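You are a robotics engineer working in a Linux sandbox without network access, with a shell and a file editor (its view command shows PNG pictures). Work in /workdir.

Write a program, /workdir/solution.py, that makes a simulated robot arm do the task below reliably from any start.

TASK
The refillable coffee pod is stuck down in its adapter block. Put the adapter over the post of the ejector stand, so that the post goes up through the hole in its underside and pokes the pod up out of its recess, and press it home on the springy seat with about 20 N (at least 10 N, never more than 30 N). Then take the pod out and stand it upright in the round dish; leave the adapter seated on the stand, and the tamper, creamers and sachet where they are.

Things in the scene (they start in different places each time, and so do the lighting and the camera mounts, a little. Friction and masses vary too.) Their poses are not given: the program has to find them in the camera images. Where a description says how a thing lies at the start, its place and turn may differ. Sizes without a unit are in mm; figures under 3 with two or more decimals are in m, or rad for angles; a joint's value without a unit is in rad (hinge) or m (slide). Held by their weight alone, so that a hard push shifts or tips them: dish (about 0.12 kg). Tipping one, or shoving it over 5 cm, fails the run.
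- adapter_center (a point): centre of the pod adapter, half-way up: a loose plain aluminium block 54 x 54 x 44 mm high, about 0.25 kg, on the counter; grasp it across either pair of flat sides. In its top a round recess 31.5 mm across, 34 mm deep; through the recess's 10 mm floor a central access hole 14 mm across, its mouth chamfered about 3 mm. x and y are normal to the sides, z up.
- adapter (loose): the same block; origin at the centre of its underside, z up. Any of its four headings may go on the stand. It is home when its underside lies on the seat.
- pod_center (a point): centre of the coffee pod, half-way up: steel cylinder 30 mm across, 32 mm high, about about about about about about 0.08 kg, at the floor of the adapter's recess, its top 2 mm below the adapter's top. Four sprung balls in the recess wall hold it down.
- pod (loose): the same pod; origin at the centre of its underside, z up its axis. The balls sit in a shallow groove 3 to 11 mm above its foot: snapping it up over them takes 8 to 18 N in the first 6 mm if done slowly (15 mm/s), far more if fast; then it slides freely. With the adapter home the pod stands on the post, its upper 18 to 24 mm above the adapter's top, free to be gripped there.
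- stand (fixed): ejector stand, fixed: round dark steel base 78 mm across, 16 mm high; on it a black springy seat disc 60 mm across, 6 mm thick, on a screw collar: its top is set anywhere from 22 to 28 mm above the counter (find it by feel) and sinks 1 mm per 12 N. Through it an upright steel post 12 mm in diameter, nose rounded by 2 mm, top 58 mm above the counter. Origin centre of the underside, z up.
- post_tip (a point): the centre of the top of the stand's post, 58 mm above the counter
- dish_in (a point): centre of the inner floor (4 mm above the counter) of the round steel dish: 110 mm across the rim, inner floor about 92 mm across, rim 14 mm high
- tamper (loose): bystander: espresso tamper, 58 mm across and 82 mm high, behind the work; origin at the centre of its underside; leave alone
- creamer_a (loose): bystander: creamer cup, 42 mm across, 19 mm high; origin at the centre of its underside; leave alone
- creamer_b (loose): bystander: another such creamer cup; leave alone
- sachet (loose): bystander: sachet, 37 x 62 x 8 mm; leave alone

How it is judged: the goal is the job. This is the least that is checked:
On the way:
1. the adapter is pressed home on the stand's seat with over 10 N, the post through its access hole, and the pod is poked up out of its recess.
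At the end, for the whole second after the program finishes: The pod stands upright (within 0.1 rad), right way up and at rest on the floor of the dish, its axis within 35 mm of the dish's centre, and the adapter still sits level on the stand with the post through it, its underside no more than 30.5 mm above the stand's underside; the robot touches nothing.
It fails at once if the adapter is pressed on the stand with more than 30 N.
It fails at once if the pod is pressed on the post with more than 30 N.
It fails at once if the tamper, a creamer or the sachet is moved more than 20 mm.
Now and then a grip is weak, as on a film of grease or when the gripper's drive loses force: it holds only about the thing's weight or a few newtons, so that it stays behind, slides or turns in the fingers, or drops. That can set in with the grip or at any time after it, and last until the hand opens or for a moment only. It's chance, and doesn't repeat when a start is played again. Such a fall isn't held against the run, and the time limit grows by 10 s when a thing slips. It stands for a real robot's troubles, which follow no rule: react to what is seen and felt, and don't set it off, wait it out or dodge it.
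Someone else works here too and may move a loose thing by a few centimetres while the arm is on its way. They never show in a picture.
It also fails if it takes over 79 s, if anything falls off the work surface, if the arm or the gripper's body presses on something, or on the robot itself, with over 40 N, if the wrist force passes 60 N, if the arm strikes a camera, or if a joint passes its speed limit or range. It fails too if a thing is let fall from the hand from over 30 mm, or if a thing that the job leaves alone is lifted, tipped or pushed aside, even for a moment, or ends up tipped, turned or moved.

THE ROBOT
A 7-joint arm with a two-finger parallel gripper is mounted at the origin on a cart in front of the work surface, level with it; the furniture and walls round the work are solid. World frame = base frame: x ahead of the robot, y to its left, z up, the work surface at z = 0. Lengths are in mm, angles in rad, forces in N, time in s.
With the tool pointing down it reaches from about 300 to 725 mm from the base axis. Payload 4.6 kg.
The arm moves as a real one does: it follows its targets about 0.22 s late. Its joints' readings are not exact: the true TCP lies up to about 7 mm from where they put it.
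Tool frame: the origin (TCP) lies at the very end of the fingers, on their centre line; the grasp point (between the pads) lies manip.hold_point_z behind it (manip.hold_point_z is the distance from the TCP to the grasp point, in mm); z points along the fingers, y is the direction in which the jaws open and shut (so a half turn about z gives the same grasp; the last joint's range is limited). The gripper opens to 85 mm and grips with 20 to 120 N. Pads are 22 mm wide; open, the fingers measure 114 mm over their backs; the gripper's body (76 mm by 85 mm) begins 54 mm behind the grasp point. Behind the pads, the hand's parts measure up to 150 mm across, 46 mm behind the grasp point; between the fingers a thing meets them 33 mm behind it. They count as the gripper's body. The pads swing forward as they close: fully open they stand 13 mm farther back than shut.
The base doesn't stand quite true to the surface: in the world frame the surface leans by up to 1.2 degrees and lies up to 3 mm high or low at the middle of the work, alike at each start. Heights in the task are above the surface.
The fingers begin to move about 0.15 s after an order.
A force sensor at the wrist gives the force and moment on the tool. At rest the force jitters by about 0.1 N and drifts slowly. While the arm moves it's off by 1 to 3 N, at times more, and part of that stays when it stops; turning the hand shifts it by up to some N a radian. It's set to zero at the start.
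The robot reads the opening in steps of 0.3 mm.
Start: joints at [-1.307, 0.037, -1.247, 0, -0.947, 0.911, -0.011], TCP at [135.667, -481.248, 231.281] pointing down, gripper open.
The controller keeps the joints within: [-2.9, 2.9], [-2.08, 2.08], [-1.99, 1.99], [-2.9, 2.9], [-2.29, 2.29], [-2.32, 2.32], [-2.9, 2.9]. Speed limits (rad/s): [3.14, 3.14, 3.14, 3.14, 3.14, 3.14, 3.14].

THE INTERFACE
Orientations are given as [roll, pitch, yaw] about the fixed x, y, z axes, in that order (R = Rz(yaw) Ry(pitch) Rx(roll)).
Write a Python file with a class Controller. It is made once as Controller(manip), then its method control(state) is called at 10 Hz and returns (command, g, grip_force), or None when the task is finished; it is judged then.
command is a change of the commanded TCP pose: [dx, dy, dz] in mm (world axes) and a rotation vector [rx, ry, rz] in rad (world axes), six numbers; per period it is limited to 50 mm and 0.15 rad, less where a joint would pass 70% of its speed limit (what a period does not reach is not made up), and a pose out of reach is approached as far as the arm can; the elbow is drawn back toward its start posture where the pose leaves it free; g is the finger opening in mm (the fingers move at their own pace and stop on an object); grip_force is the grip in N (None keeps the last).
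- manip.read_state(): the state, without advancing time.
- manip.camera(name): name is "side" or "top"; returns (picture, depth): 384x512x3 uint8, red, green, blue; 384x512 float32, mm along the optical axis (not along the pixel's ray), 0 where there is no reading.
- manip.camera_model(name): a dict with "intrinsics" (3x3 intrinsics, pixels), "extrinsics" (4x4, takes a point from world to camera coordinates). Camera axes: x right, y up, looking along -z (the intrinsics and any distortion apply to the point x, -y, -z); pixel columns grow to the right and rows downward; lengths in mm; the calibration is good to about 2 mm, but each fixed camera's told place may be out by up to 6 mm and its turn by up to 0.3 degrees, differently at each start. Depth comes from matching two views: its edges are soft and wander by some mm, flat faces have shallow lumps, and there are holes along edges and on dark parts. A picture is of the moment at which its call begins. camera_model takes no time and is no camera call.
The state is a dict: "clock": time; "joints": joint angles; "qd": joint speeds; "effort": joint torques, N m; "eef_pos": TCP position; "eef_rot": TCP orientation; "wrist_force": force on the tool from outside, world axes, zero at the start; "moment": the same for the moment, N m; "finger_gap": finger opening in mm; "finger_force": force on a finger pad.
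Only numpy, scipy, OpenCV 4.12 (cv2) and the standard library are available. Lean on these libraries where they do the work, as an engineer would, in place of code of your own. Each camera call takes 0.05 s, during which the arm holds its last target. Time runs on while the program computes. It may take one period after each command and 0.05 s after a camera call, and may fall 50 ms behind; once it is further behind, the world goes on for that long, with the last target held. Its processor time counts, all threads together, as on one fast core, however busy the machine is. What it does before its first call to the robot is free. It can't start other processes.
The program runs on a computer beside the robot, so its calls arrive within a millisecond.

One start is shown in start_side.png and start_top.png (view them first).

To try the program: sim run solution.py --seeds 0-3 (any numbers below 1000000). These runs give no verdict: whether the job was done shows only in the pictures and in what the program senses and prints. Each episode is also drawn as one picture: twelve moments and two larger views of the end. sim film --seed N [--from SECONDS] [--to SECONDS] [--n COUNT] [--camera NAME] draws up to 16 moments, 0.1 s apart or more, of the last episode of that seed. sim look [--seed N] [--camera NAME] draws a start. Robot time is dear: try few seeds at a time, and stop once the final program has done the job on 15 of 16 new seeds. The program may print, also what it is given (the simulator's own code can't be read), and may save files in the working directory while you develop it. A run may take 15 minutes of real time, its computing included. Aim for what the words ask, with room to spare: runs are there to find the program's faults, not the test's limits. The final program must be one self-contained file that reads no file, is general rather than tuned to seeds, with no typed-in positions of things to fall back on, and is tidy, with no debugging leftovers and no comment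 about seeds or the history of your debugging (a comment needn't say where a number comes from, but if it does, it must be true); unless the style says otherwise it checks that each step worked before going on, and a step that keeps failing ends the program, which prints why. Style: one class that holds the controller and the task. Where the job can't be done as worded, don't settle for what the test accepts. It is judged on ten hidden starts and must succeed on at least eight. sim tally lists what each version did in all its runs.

View /workdir/start_side.png

View /workdir/start_top.png

```bash
cd /workdir; ls -la; sim --help; sim run --help; sim film --help; sim look --help; python3 -V; nproc
```

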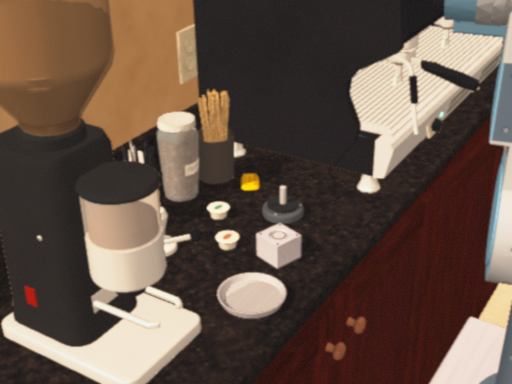

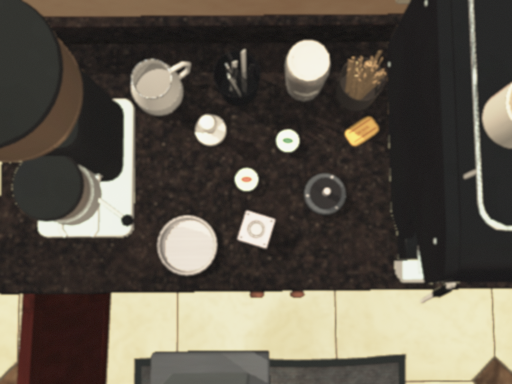

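```text
total 528
drwxr-xr-x  3 agent agent   4096 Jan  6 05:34 .
drwxr-xr-x 23 root  root    4096 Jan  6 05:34 ..
drwxr-xr-x  2 agent agent   4096 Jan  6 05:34 pics
-rw-r--r--  1 agent agent 289962 Jan  1  1970 start_side.png
-rw-r--r--  1 agent agent 236073 Jan  1  1970 start_top.png
usage: sim [-h] {run,look,film,tally} ...

positional arguments:
  {run,look,film,tally}

options:
  -h, --help            show this help message and exit
usage: sim run [-h] [--seeds SEEDS] [--film] program

positional arguments:
  program

options:
  -h, --help     show this help message and exit
  --seeds SEEDS
  --film
usage: sim film [-h] [--seed SEED] [--from START] [--to STOP] [--n N]
                [--camera CAMERA]

options:
  -h, --help       show this help message and exit
  --seed SEED
  --from START
  --to STOP
  --n N
  --camera CAMERA
usage: sim look [-h] [--seed SEED] [--camera CAMERA]

options:
  -h, --help       show this help message and exit
  --seed SEED
  --camera CAMERA
Python 3.13.15
4
```

```bash
cd /workdir; mkdir -p d; cat > probe.py <<'E'
import numpy as np, pickle, time, os
class Controller:
    def __init__(s, m):
        s.m=m
    def control(s, st):
        m=s.m
        print(st, m.hold_point_z, [a for a in dir(m) if not a.startswith('_')])
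        o={'st':st}
        for n in('side','top'):
            o[n]=[m.camera(n) for i in range(3)]; o[n+'_m']=m.camera_model(n)
        print(o['side_m'],o['top_m'])
        k=len(os.listdir('/workdir/d'))
        pickle.dump(o,open(f'/workdir/d/p{k}.pkl','wb'))
        return None
E
sim run probe.py --seeds 0-5; ls d pics; sim tally
```

```text
seed 0: ran (1.6 s)
  peaks (forces smoothed over 0.04 s; joint_speed as a share of its limit): {'wrist_N': 0.03, 'joint_speed': 0.0}
  printed:
    {'clock': 0.0, 'joints': array([-1.30730969e+00,  3.71798025e-02, -1.24702304e+00,  5.85813892e-05,
           -9.47186037e-01,  9.10681116e-01, -1.12894959e-02]), 'qd': array([-1.28909374e-03, -4.91725625e-04, -1.64408776e-04, -6.90575188e-05,
            8.24901351e-04,  2.75677099e-03,  3.09096770e-04]), 'effort': array([ 4.91634253e-01, -5.08249007e+01,  5.26360859e+01, -2.33531169e+00,
            5.21141949e+00,  5.88684827e-02,  2.39255908e-02]), 'eef_pos': array([ 135.65505747, -481.11638157,  231.10979035]), 'eef_rot': array([-3.14153109e+00,  4.76683906e-04, -1.29603750e+00]), 'wrist_force': array([0., 0., 0.]), 'moment': array([-0.00301075, -0.00194746, -0.00452864]), 'finger_force': 0.0, 'finger_gap': 85.43999999999998} 18.700000000000003 ['Unreachable', 'camera', 'camera_model', 'hold_point_z', 'read_state']
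    {'intrinsics': array([[757.13094497,   0.        , 248.90390287],
           [  0.        , 757.13094497, 197.59321747],
           [  0.        ,   0.        ,   1.        ]]), 'extrinsics': array([[-8.46583787e-01, -5.32241269e-01, -3.88891061e-03,
             3.65897963e+02],
           [ 2.59505953e-01, -4.19127745e-01,  8.70050914e-01,
            -2.78129495e+02],
           [-4.64706953e-01,  7.35561802e-01,  4.92946531e-01,
            -9.69609212e+02],
           [ 0.00000000e+00,  0.00000000e+00,  0.00000000e+00,
             1.00000000e+00]])} {'intrinsics': array([[730.84927585,   0.        , 269.10780309],
           [  0.        , 730.84927585, 185.68527219],
           [  0.        ,   0.        ,   1.        ]]), 'extrinsics': array([[ 2.68381412e-03, -9.99982376e-01,  5.29570334e-03,
            -1.62093692e+02],
           [ 9.93573377e-01,  3.26579421e-03,  1.13142741e-01,
            -5.73906872e+02],
           [-1.13158042e-01,  4.95801576e-03,  9.93564631e-01,
            -1.31523848e+03],
           [ 0.00000000e+00,  0.00000000e+00,  0.00000000e+00,
             1.00000000e+00]])}
seed 1: ran (1.6 s)
  peaks (forces smoothed over 0.04 s; joint_speed as a share of its limit): {'wrist_N': 0.03, 'joint_speed': 0.0}
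  printed:
    {'clock': 0.0, 'joints': array([-1.30730294e+00,  3.71859828e-02, -1.24703245e+00,  5.18687089e-05,
           -9.47184132e-01,  9.10698954e-01, -1.13028254e-02]), 'qd': array([-1.09289634e-03,  6.54551163e-06,  2.39536730e-03,  1.09163665e-03,
            9.93318517e-04,  1.73835333e-03,  6.93483230e-04]), 'effort': array([ 4.95123154e-01, -5.07989400e+01,  5.26485661e+01, -2.30440833e+00,
            5.23454498e+00,  6.88392242e-02,  2.35191155e-02]), 'eef_pos': array([ 135.65285634, -481.10728548,  231.1023559 ]), 'eef_rot': array([-3.14153717e+00,  5.08271435e-04, -1.29601933e+00]), 'wrist_force': array([0., 0., 0.]), 'moment': array([ 0.00446891, -0.01022465,  0.00302507]), 'finger_force': 0.0, 'finger_gap': 85.43999999999998} 18.700000000000003 ['Unreachable', 'camera', 'camera_model', 'hold_point_z', 'read_state']
    {'intrinsics': array([[757.13094497,   0.        , 248.90390287],
           [  0.        , 757.13094497, 197.59321747],
           [  0.        ,   0.        ,   1.        ]]), 'extrinsics': array([[-8.55718791e-01, -5.17431315e-01,  3.19133104e-03,
             3.66225149e+02],
           [ 2.66522778e-01, -4.35467457e-01,  8.59845162e-01,
            -2.79683411e+02],
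           [-4.43521092e-01,  7.36636225e-01,  5.10544917e-01,
            -9.89292230e+02],
           [ 0.00000000e+00,  0.00000000e+00,  0.00000000e+00,
             1.00000000e+00]])} {'intrinsics': array([[730.84927585,   0.        , 269.10780309],
           [  0.        , 730.84927585, 185.68527219],
           [  0.        ,   0.        ,   1.        ]]), 'extrinsics': array([[-1.91685760e-02, -9.99781883e-01,  8.29168565e-03,
            -1.67628870e+02],
           [ 9.95876889e-01, -1.83569265e-02,  8.88383089e-02,
            -5.44379254e+02],
           [-8.86667219e-02,  9.96040199e-03,  9.96011548e-01,
            -1.32364879e+03],
           [ 0.00000000e+00,  0.00000000e+00,  0.00000000e+00,
             1.00000000e+00]])}
seed 2: ran (1.6 s)
  peaks (forces smoothed over 0.04 s; joint_speed as a share of its limit): {'wrist_N': 0.03, 'joint_speed': 0.0}
  printed:
    {'clock': 0.0, 'joints': array([-1.30729386e+00,  3.71862136e-02, -1.24702811e+00,  5.79525147e-05,
           -9.47191469e-01,  9.10704364e-01, -1.12983311e-02]), 'qd': array([ 0.00088897,  0.00054186,  0.0017508 , -0.00104719,  0.00082769,
            0.00105376,  0.00027875]), 'effort': array([ 4.91165911e-01, -5.08227690e+01,  5.26097658e+01, -2.33559486e+00,
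            5.21853171e+00,  6.06304009e-02, -4.15505009e-03]), 'eef_pos': array([ 135.65895992, -481.1016113 ,  231.10351724]), 'eef_rot': array([-3.14153124e+00,  5.16846181e-04, -1.29601302e+00]), 'wrist_force': array([0., 0., 0.]), 'moment': array([ 0.00112548,  0.00587169, -0.00319794]), 'finger_force': 0.0, 'finger_gap': 85.43999999999998} 18.700000000000003 ['Unreachable', 'camera', 'camera_model', 'hold_point_z', 'read_state']
    {'intrinsics': array([[757.13094497,   0.        , 248.90390287],
           [  0.        , 757.13094497, 197.59321747],
           [  0.        ,   0.        ,   1.        ]]), 'extrinsics': array([[-8.42039620e-01, -5.39245235e-01, -1.35593107e-02,
             3.98200413e+02],
           [ 2.62013521e-01, -4.30851993e-01,  8.63548189e-01,
            -2.85579051e+02],
           [-4.71506302e-01,  7.23589067e-01,  5.04083991e-01,
            -9.66981254e+02],
           [ 0.00000000e+00,  0.00000000e+00,  0.00000000e+00,
             1.00000000e+00]])} {'intrinsics': array([[730.84927585,   0.        , 269.10780309],
           [  0.        , 730.84927585, 185.68527219],
           [  0.        ,   0.        ,   1.        ]]), 'extrinsics': array([[-2.93105804e-02, -9.99566785e-01, -2.67065482e-03,
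            -1.56060122e+02],
           [ 9.93542274e-01, -2.94266997e-02,  1.09580195e-01,
            -5.63623150e+02],
           [-1.09611312e-01,  5.58450654e-04,  9.93974370e-01,
            -1.34389643e+03],
           [ 0.00000000e+00,  0.00000000e+00,  0.00000000e+00,
             1.00000000e+00]])}
seed 3: ran (1.6 s)
  peaks (forces smoothed over 0.04 s; joint_speed as a share of its limit): {'wrist_N': 0.03, 'joint_speed': 0.0}
  printed:
    {'clock': 0.0, 'joints': array([-1.30730040e+00,  3.71850002e-02, -1.24703485e+00,  5.71861334e-05,
           -9.47175056e-01,  9.10695401e-01, -1.12962046e-02]), 'qd': array([ 1.88622702e-04,  8.06661387e-04,  6.81980882e-04, -7.34803444e-04,
            1.77669629e-04, -9.64202875e-05,  1.03779490e-04]), 'effort': array([ 5.17522825e-01, -5.08116829e+01,  5.26233196e+01, -2.35930357e+00,
            5.21785677e+00,  7.56986637e-02,  2.89372322e-02]), 'eef_pos': array([ 135.65768589, -481.11081073,  231.10263242]), 'eef_rot': array([-3.1415322e+00,  4.9700097e-04, -1.2960219e+00]), 'wrist_force': array([0., 0., 0.]), 'moment': array([-0.00297425, -0.00413475, -0.00632275]), 'finger_force': 0.0, 'finger_gap': 85.43999999999998} 18.700000000000003 ['Unreachable', 'camera', 'camera_model', 'hold_point_z', 'read_state']
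    {'intrinsics': array([[757.13094497,   0.        , 248.90390287],
           [  0.        , 757.13094497, 197.59321747],
           [  0.        ,   0.        ,   1.        ]]), 'extrinsics': array([[-8.21912279e-01, -5.68502978e-01,  3.55607942e-02,
             3.65693608e+02],
           [ 3.14102972e-01, -4.00263917e-01,  8.60887983e-01,
            -2.96522097e+02],
           [-4.75183679e-01,  7.18744155e-01,  5.07550303e-01,
            -9.73509213e+02],
           [ 0.00000000e+00,  0.00000000e+00,  0.00000000e+00,
             1.00000000e+00]])} {'intrinsics': array([[730.84927585,   0.        , 269.10780309],
           [  0.        , 730.84927585, 185.68527219],
           [  0.        ,   0.        ,   1.        ]]), 'extrinsics': array([[-1.24750373e-02, -9.99922088e-01, -4.38095099e-04,
            -1.66367261e+02],
           [ 9.95288408e-01, -1.24593557e-02,  9.61548183e-02,
            -5.57296256e+02],
           [-9.61527851e-02,  7.63503973e-04,  9.95366294e-01,
            -1.34463528e+03],
           [ 0.00000000e+00,  0.00000000e+00,  0.00000000e+00,
             1.00000000e+00]])}
seed 4: ran (1.6 s)
  peaks (forces smoothed over 0.04 s; joint_speed as a share of its limit): {'wrist_N': 0.03, 'joint_speed': 0.0}
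  printed:
    {'clock': 0.0, 'joints': array([-1.30730135e+00,  3.71862667e-02, -1.24703002e+00,  6.25935332e-05,
           -9.47182726e-01,  9.10694941e-01, -1.13108389e-02]), 'qd': array([-0.00033532, -0.00053187,  0.0003308 ,  0.00024737,  0.00069225,
            0.00045117,  0.0001003 ]), 'effort': array([ 5.00482372e-01, -5.08437791e+01,  5.26138327e+01, -2.33083396e+00,
            5.20604691e+00,  9.48071820e-02, -1.04440352e-02]), 'eef_pos': array([ 135.65921186, -481.10861451,  231.10348493]), 'eef_rot': array([-3.14152696e+00,  5.00586410e-04, -1.29600669e+00]), 'wrist_force': array([0., 0., 0.]), 'moment': array([ 0.01174398, -0.00843501,  0.01261169]), 'finger_force': 0.0, 'finger_gap': 85.43999999999998} 18.700000000000003 ['Unreachable', 'camera', 'camera_model', 'hold_point_z', 'read_state']
    {'intrinsics': array([[757.13094497,   0.        , 248.90390287],
           [  0.        , 757.13094497, 197.59321747],
           [  0.        ,   0.        ,   1.        ]]), 'extrinsics': array([[-8.32331270e-01, -5.53342685e-01,  3.21951769e-02,
             3.65971902e+02],
           [ 2.97674615e-01, -3.97250297e-01,  8.68091024e-01,
            -3.11476853e+02],
           [-4.67562274e-01,  7.32122991e-01,  4.95359915e-01,
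            -9.82008095e+02],
           [ 0.00000000e+00,  0.00000000e+00,  0.00000000e+00,
             1.00000000e+00]])} {'intrinsics': array([[730.84927585,   0.        , 269.10780309],
           [  0.        , 730.84927585, 185.68527219],
           [  0.        ,   0.        ,   1.        ]]), 'extrinsics': array([[-3.27072959e-02, -9.99428956e-01,  8.48496439e-03,
            -1.63832181e+02],
           [ 9.92818074e-01, -3.15111445e-02,  1.15409360e-01,
            -5.83409737e+02],
           [-1.15076085e-01,  1.21987541e-02,  9.93281775e-01,
            -1.30474902e+03],
           [ 0.00000000e+00,  0.00000000e+00,  0.00000000e+00,
             1.00000000e+00]])}
seed 5: ran (1.6 s)
  peaks (forces smoothed over 0.04 s; joint_speed as a share of its limit): {'wrist_N': 0.03, 'joint_speed': 0.0}
  printed:
    {'clock': 0.0, 'joints': array([-1.30729990e+00,  3.71791160e-02, -1.24703177e+00,  4.69020119e-05,
           -9.47181445e-01,  9.10686467e-01, -1.13128815e-02]), 'qd': array([-6.05484099e-04, -1.12537747e-03,  1.35475129e-03, -8.99728569e-05,
            7.69069066e-04, -9.72245738e-04, -6.77592771e-04]), 'effort': array([ 5.11310530e-01, -5.08500846e+01,  5.26376261e+01, -2.37125314e+00,
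            5.20136224e+00,  5.41830941e-02,  3.45197748e-02]), 'eef_pos': array([ 135.65377346, -481.1137247 ,  231.10644786]), 'eef_rot': array([-3.14154218e+00,  4.85605331e-04, -1.29600763e+00]), 'wrist_force': array([0., 0., 0.]), 'moment': array([-0.0009925 ,  0.00265661,  0.00425857]), 'finger_force': 0.0, 'finger_gap': 85.43999999999998} 18.700000000000003 ['Unreachable', 'camera', 'camera_model', 'hold_point_z', 'read_state']
    {'intrinsics': array([[757.13094497,   0.        , 248.90390287],
           [  0.        , 757.13094497, 197.59321747],
           [  0.        ,   0.        ,   1.        ]]), 'extrinsics': array([[-8.50170555e-01, -5.26408378e-01, -1.02101735e-02,
             3.87297442e+02],
           [ 2.62885012e-01, -4.41212162e-01,  8.58034556e-01,
            -2.69135505e+02],
           [-4.56181431e-01,  7.26791613e-01,  5.13490461e-01,
            -9.64621736e+02],
           [ 0.00000000e+00,  0.00000000e+00,  0.00000000e+00,
             1.00000000e+00]])} {'intrinsics': array([[730.84927585,   0.        , 269.10780309],
           [  0.        , 730.84927585, 185.68527219],
           [  0.        ,   0.        ,   1.        ]]), 'extrinsics': array([[-1.97415136e-02, -9.99792186e-01,  5.08494949e-03,
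            -1.65112713e+02],
           [ 9.92474880e-01, -1.89817838e-02,  1.20968195e-01,
            -5.67315327e+02],
           [-1.20846535e-01,  7.43477991e-03,  9.92643359e-01,
            -1.33530860e+03],
           [ 0.00000000e+00,  0.00000000e+00,  0.00000000e+00,
             1.00000000e+00]])}
6 run
d:
p0.pkl
p1.pkl
p2.pkl
p3.pkl
p4.pkl
p5.pkl

pics:
version 1, probe.py: 6 runs, on seeds 0-5; peak wrist force 0 N, highest fall 0 mm, largest shift of a thing to be left alone 0 mm
The program as it stands hasn't run.
```

```bash
cd /workdir; cat > v.py <<'E'
import pickle,numpy as np,cv2
def cloud(d,m):
    K=m['intrinsics'];T=np.linalg.inv(m['extrinsics'])
    v,u=np.mgrid[:384,:512]
    p=np.stack([(u-K[0,2])/K[0,0]*d,-(v-K[1,2])/K[1,1]*d,-d],-1)
    return p@T[:3,:3].T+T[:3,3]
if __name__=='__main__':
  T=[];S=[]
  for k in range(6):
    o=pickle.load(open(f'd/p{k}.pkl','rb'))
    for n,L,sl in(('top',T,np.s_[90:310,120:420]),('side',S,np.s_[130:350,120:420])):
        im,d=o[n][0];P=cloud(d,o[n+'_m'])
        h=cv2.applyColorMap(np.clip((P[...,2]+15)*3,0,255).astype('u1'),cv2.COLORMAP_TURBO);h[d==0]=0
        L.append(np.vstack([im[...,::-1][sl],h[sl]]))
        print(k,n,np.linalg.inv(o[n+'_m']['extrinsics'])[:3,3], np.std((o[n][0][1]-o[n][1][1])[(o[n][0][1]>0)&(o[n][1][1]>0)]))
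  for n,L in(('T',T),('S',S)):
    cv2.imwrite(n+'.png',cv2.resize(np.vstack([np.hstack(L[:3]),np.hstack(L[3:])]),None,fx=2,fy=2,interpolation=cv2.INTER_NEAREST))
E
python3 v.py
```

View /workdir/T.png

View /workdir/S.png

```text
0 top [ 423.30463835 -172.27121684 1391.91847173] 8.519788
0 side [-68.8891515  788.91486574 736.37285067] 10.766839
1 top [ 408.10296221 -171.82758364 1397.14375948] 8.607688
1 side [-45.81165826 791.38243469 739.45036482] 7.71614
2 top [ 421.55791139 -164.40136363 1368.12114216] 9.346371
2 side [-50.84422828 796.45183042 744.3938017 ] 7.915449
3 top [ 421.82380678 -153.69560086 1372.56623651] 8.087395
3 side [-68.64460039 791.38170774 721.37526343] 7.8768353
4 top [ 398.41921876 -165.91933159 1394.95191668] 8.766089
4 side [-40.02195167 786.20974686 730.2059978 ] 9.35287
5 top [ 423.71581398 -166.20622182 1364.70448049] 8.416575
5 side [-61.8213283  797.72430642 745.05517647] 8.827341
```

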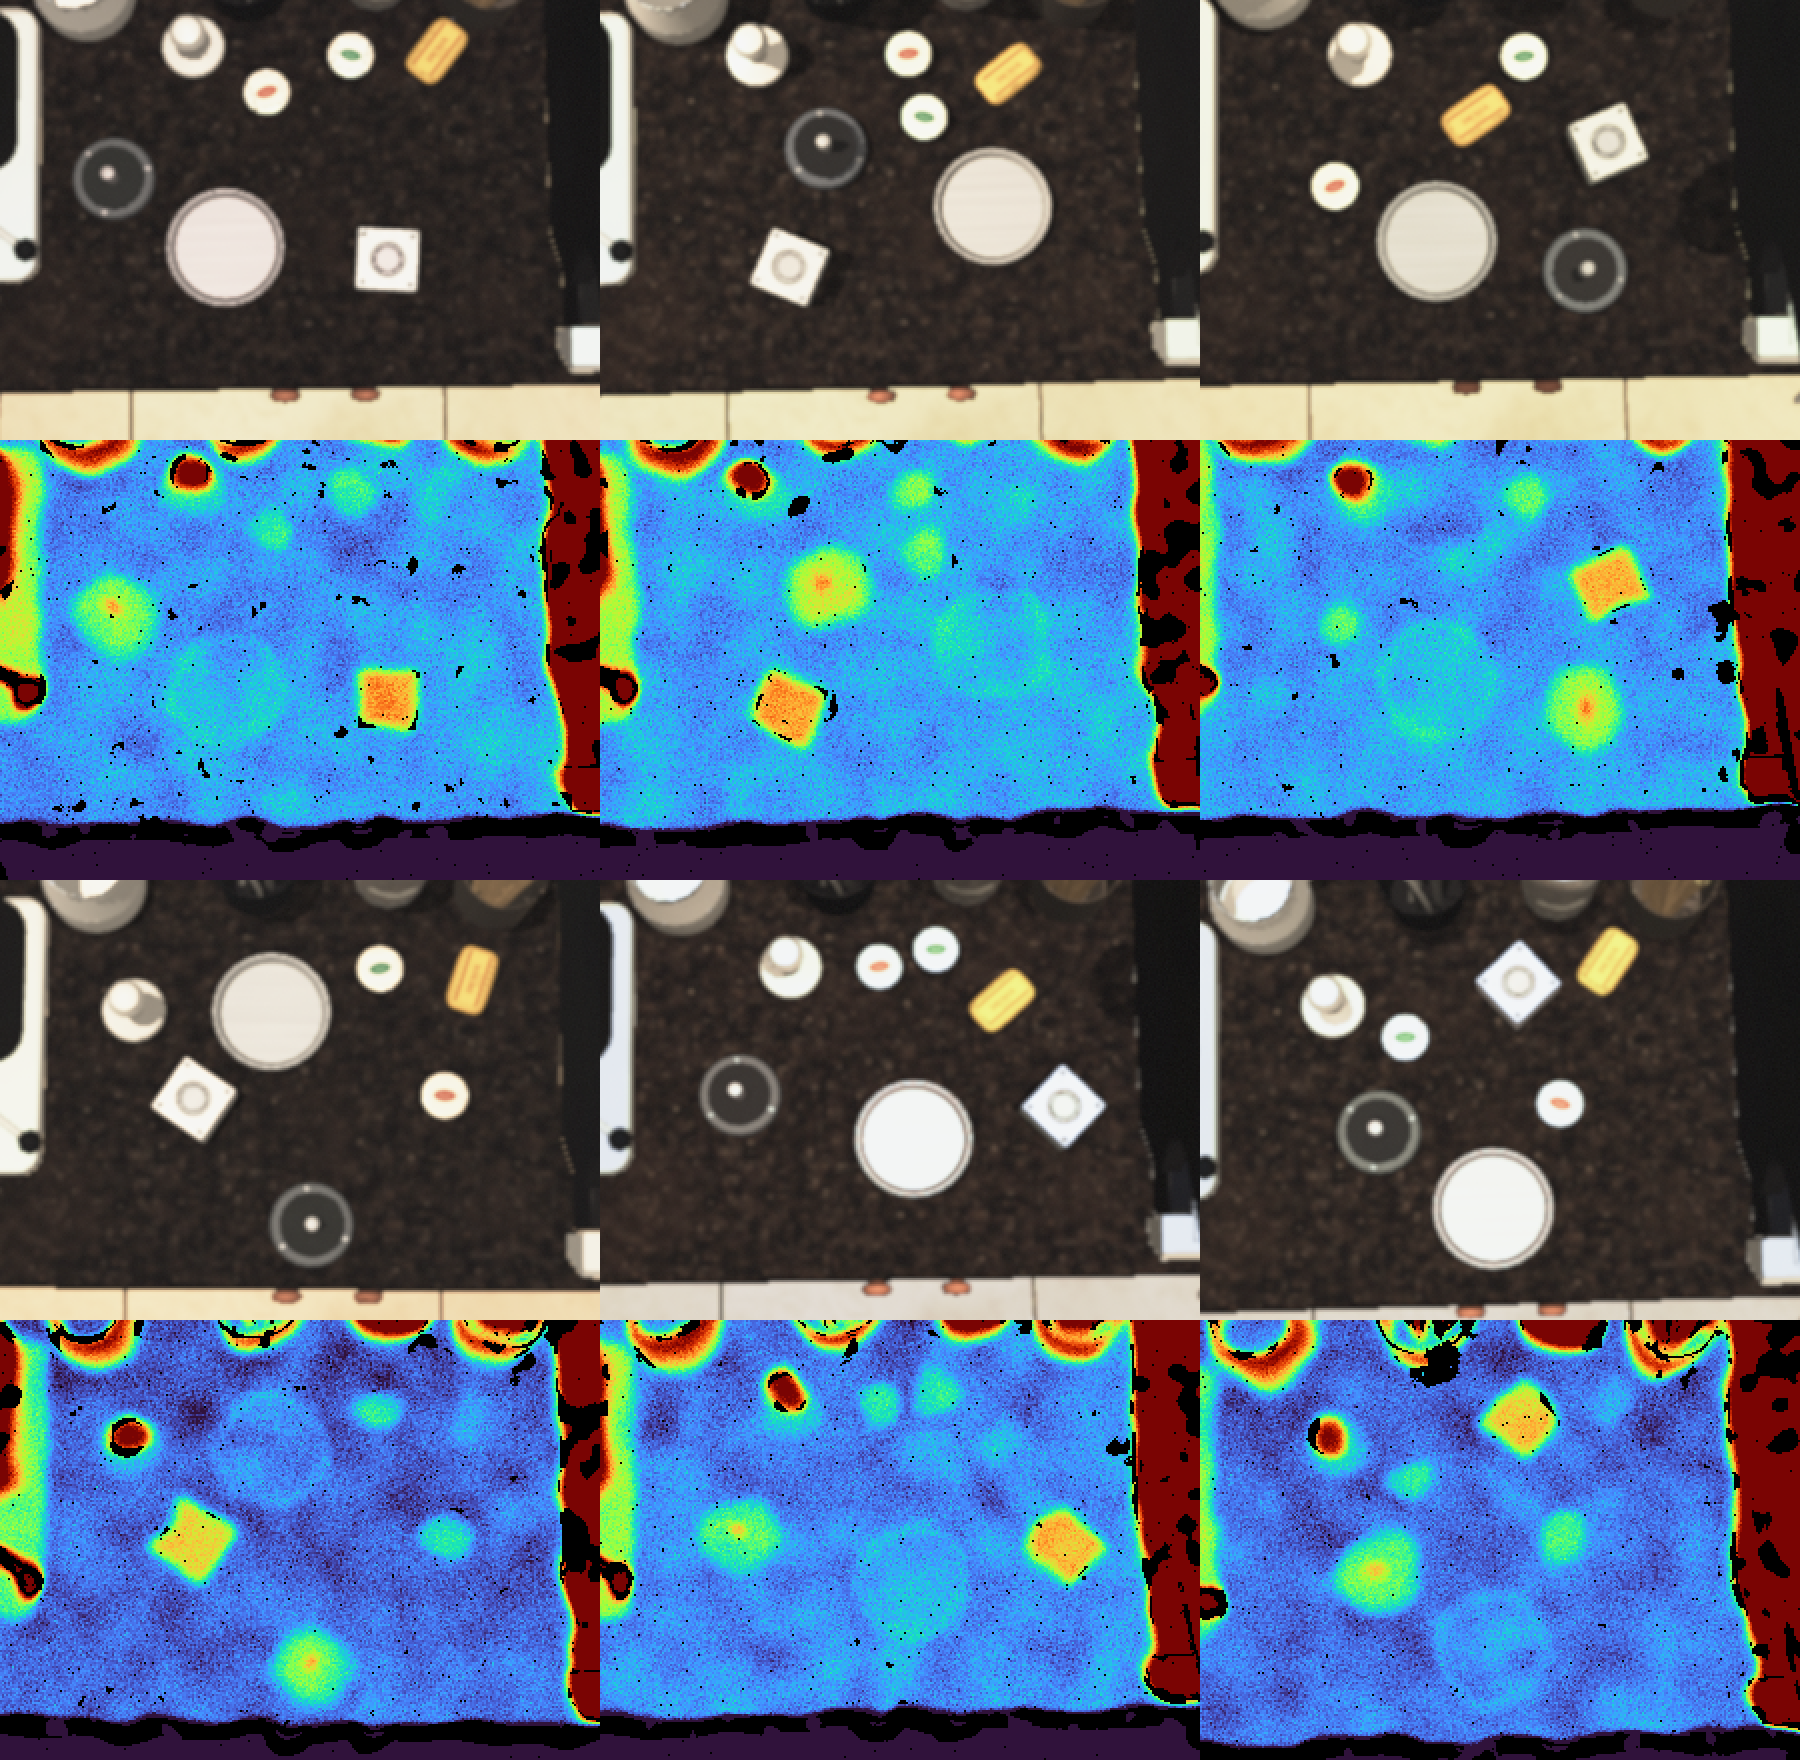

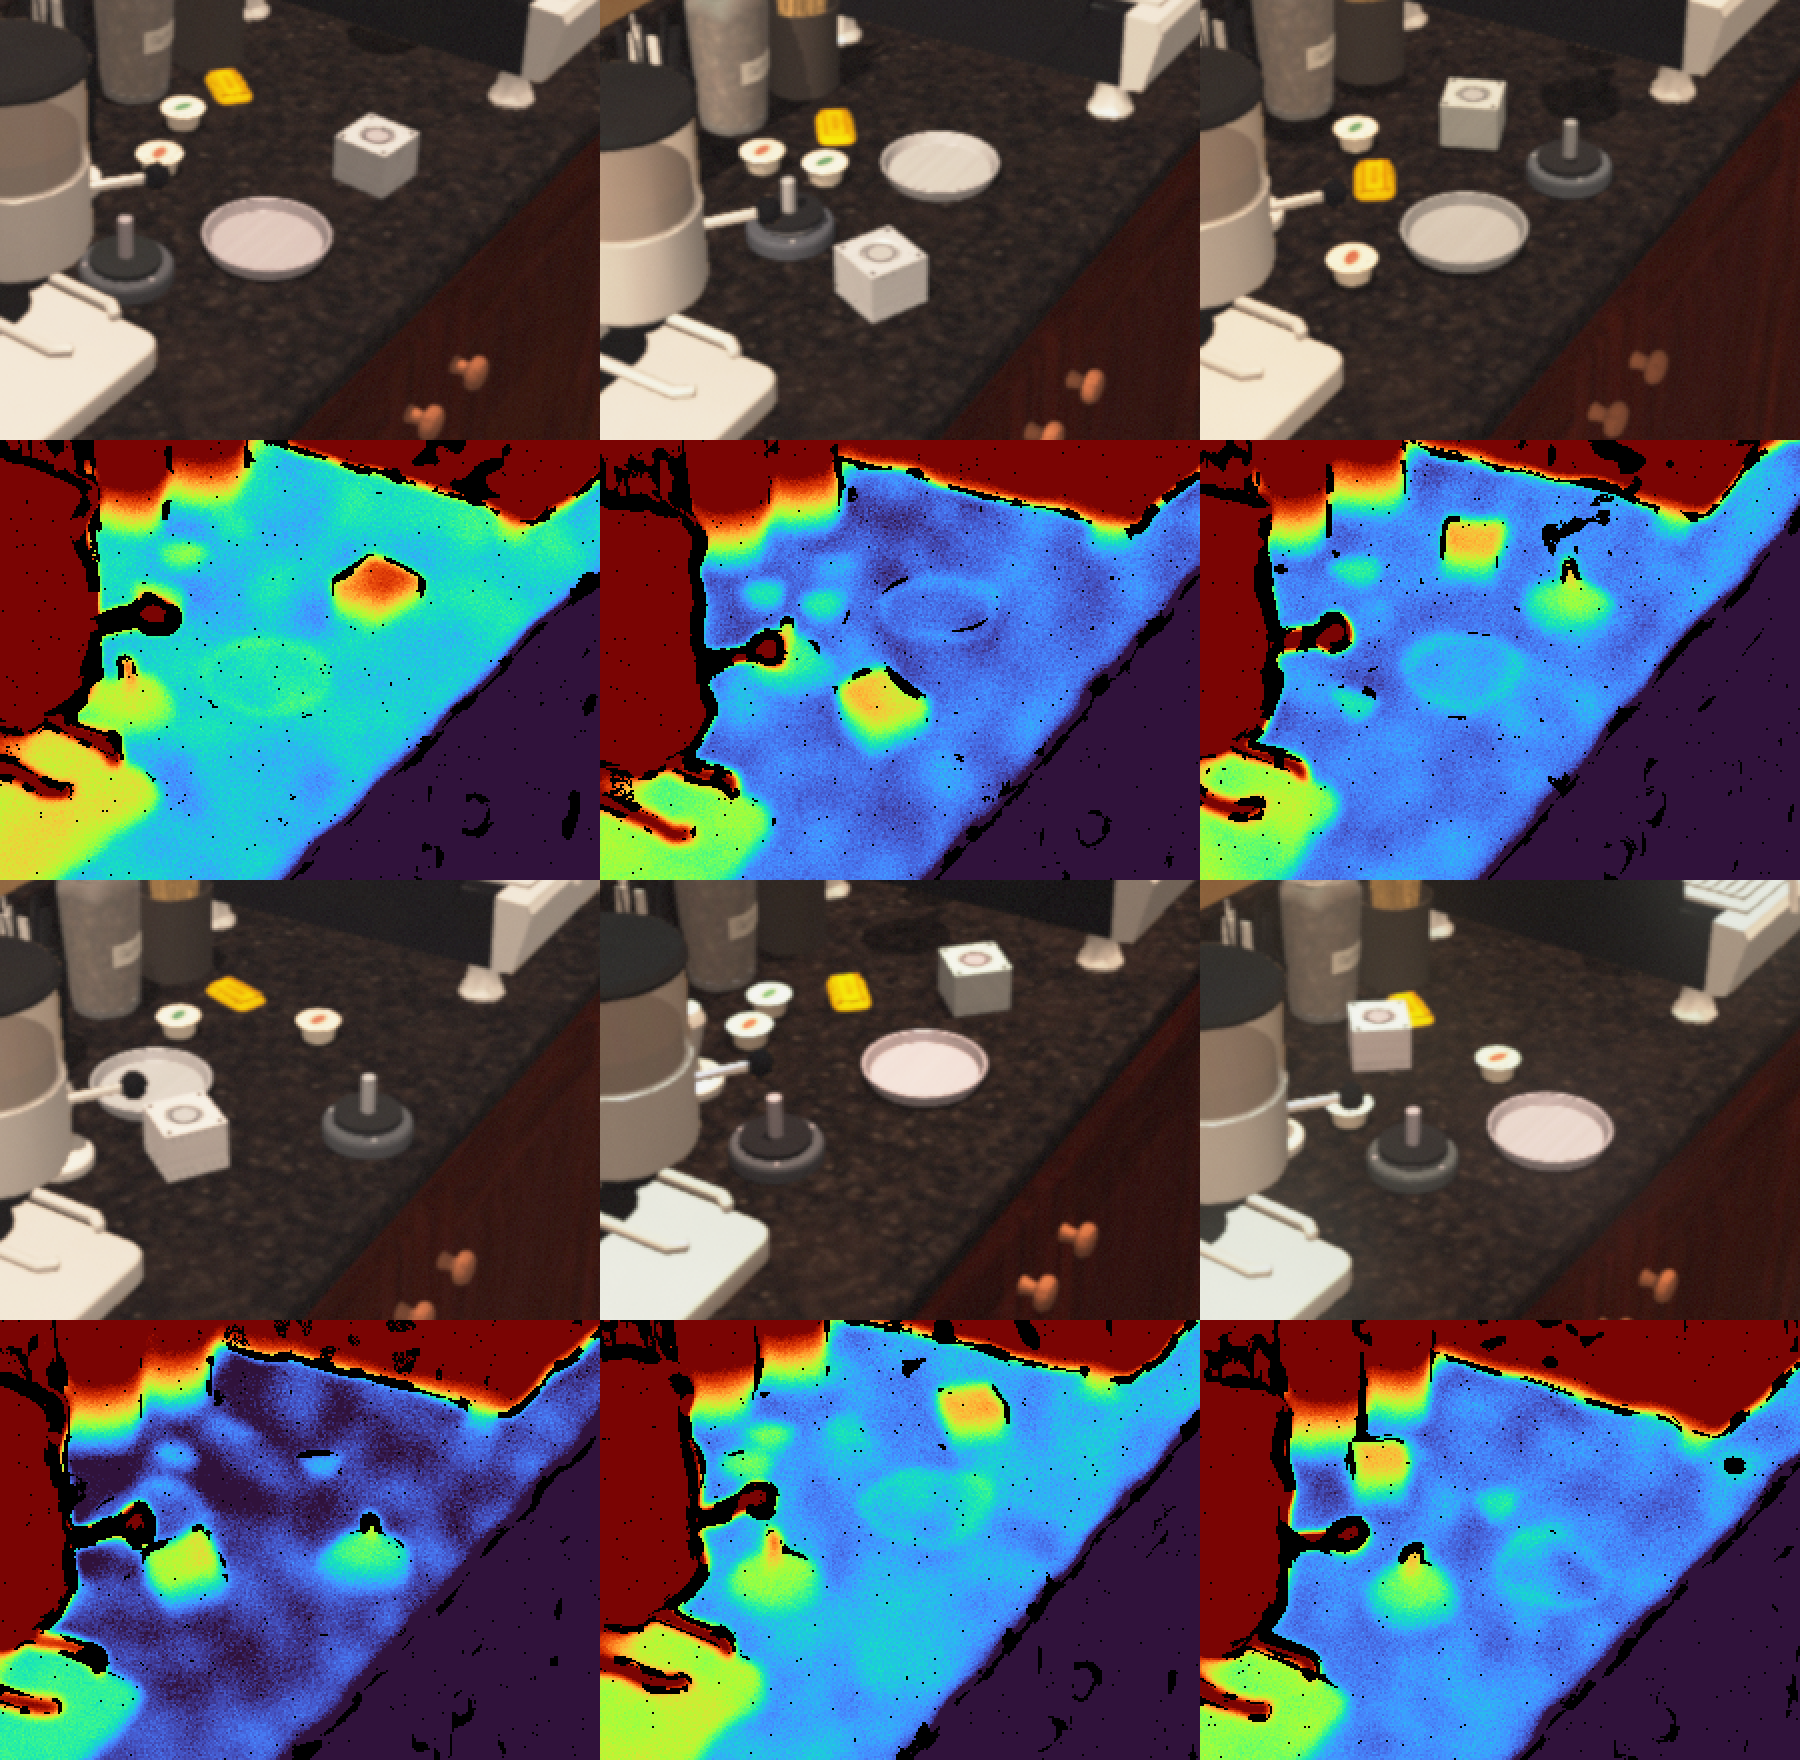

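```bash
cd /workdir; cat > v2.py <<'E'
import pickle,numpy as np,cv2
from v import cloud
def plane(P,d):
    p=P[::3,::3][d[::3,::3]>0]
    r=np.hypot(p[:,0],p[:,1])
    p=p[(p[:,0]>300)&(r<850)&(abs(p[:,2])<30)]
    A=np.c_[p[:,:2],np.ones(len(p))];c=np.array([0,0,np.median(p[:,2])])
    for t in(12,8,6,5,5):
        k=abs(A@c-p[:,2])<t;c=np.linalg.lstsq(A[k],p[k,2],rcond=None)[0]
    return c
def rect(im,m,c,h,x0,y0,nx,ny,s=1):
    M=np.array([[s,0,x0],[0,s,y0],[c[0]*s,c[1]*s,c@[x0,y0,1]+h],[0,0,1]])
    H=m['intrinsics']@np.diag([1,-1,-1])@m['extrinsics'][:3]@M
    return cv2.warpPerspective(im,H,(nx,ny),flags=cv2.INTER_CUBIC|cv2.WARP_INVERSE_MAP)
R=[]
for k in range(6):
    o=pickle.load(open(f'd/p{k}.pkl','rb'));r=[]
    for n in('top','side'):
        im,d=o[n][0];m=o[n+'_m'];c=plane(cloud(d,m and m),d)
        print(k,n,np.degrees(c[:2]).round(2),(c@[570,-130,1]).round(1))
        r.append(rect(im[...,::-1].copy(),m,c,44,420,-380,340,480))
    R.append(np.vstack(r))
cv2.imwrite('R.png',np.hstack(R))
o=pickle.load(open('d/p0.pkl','rb'));P=cloud(o['top'][0][1],o['top_m']);P[o['top'][0][1]==0]=0
import itertools
print('     ',np.arange(-650,400,50))
for x in range(100,850,50):
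    print(x,[int(np.percentile(q,98)) if len(q:=P[...,2][(abs(P[...,0]-x)<25)&(abs(P[...,1]-y)<25)])>5 else -1 for y in range(-650,400,50)])
E
python3 v2.py
```

View /workdir/R.png

```text
0 top [-0.29 -0.37] 1.8
0 side [ 0.05 -0.49] 9.0
1 top [-0.13 -0.19] 3.6
1 side [-0.27  0.02] -3.6
2 top [-0.56  0.07] 2.1
2 side [-0.27 -0.28] -1.3
3 top [-0.36 -0.08] -4.6
3 side [-0.72  0.04] -10.7
4 top [-0.54 -0.18] -0.1
4 side [-0.47 -0.12] 3.4
5 top [-0.62 -0.21] -3.4
5 side [-0.55  0.  ] -1.2
      [-650 -600 -550 -500 -450 -400 -350 -300 -250 -200 -150 -100  -50    0
   50  100  150  200  250  300  350]
100 [-946, -929, -927, -937, -934, -923, -932, -932, -935, -852, -738, -530, -539, -530, -532, -549, -839, -917, -960, -465, -1]
150 [-942, -943, -939, -939, -941, -935, -949, -953, -948, -872, -859, -855, -847, -846, -852, -854, -857, -935, -953, -157, -1]
200 [-949, -949, -945, -943, -950, -950, -943, -952, -952, -952, -950, -946, -954, -953, -955, -953, -947, -952, -949, -119, -153]
250 [-939, -946, -949, -948, -947, -953, -946, -952, -951, -953, -952, -956, -958, -957, -949, -952, -949, -943, -950, -119, -156]
300 [-727, -572, -918, -945, -928, -887, -922, -926, -928, -935, -928, -909, -912, -927, -932, -939, -938, -929, -924, -115, -163]
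350 [-358, -188, 28, 41, 227, -1, -275, -29, -42, 0, -2, -21, -1, -1, -28, -59, -73, -17, -2, -63, -1]
400 [-1, 12, -1, 441, 439, 443, 8, 7, 8, 8, 12, 9, 6, 9, 6, 6, 7, 5, 5, 4, -24]
450 [-1, -1, -1, 459, 494, 455, 13, 12, 45, 9, 13, 13, 12, 9, 8, 11, 19, 19, 6, 4, -22]
500 [-1, -1, -1, 454, 477, 457, 11, 38, 51, 9, 14, 11, 14, 10, 147, 283, 287, 284, 47, 8, -23]
550 [-1, -1, -1, 479, 492, 455, 11, 10, 9, 7, 9, 9, 21, 32, 26, 546, 548, 286, 203, 67, -24]
600 [-1, -1, -1, -1, 542, 455, 7, 7, 7, 7, 7, 8, 19, 42, 542, 550, 550, 311, 217, 40, -13]
650 [-1, -1, -1, 470, 513, 456, 9, 12, 11, 10, 19, 8, 7, 7, 547, 551, 552, -1, -1, -1, -1]
700 [-1, -1, -1, 452, 482, 454, 67, 14, 20, 20, 53, 82, 79, 68, 543, 549, 550, -1, -1, -1, -1]
750 [-1, -1, -1, 453, 484, 455, 166, 162, 167, 156, 94, 82, 21, 68, 57, 545, 551, -1, -1, -1, -1]
800 [-1, -1, -1, -1, -1, 379, 120, 145, 168, 142, 91, 87, 45, 43, 56, 22, 318, 271, -1, -1, -1]
```

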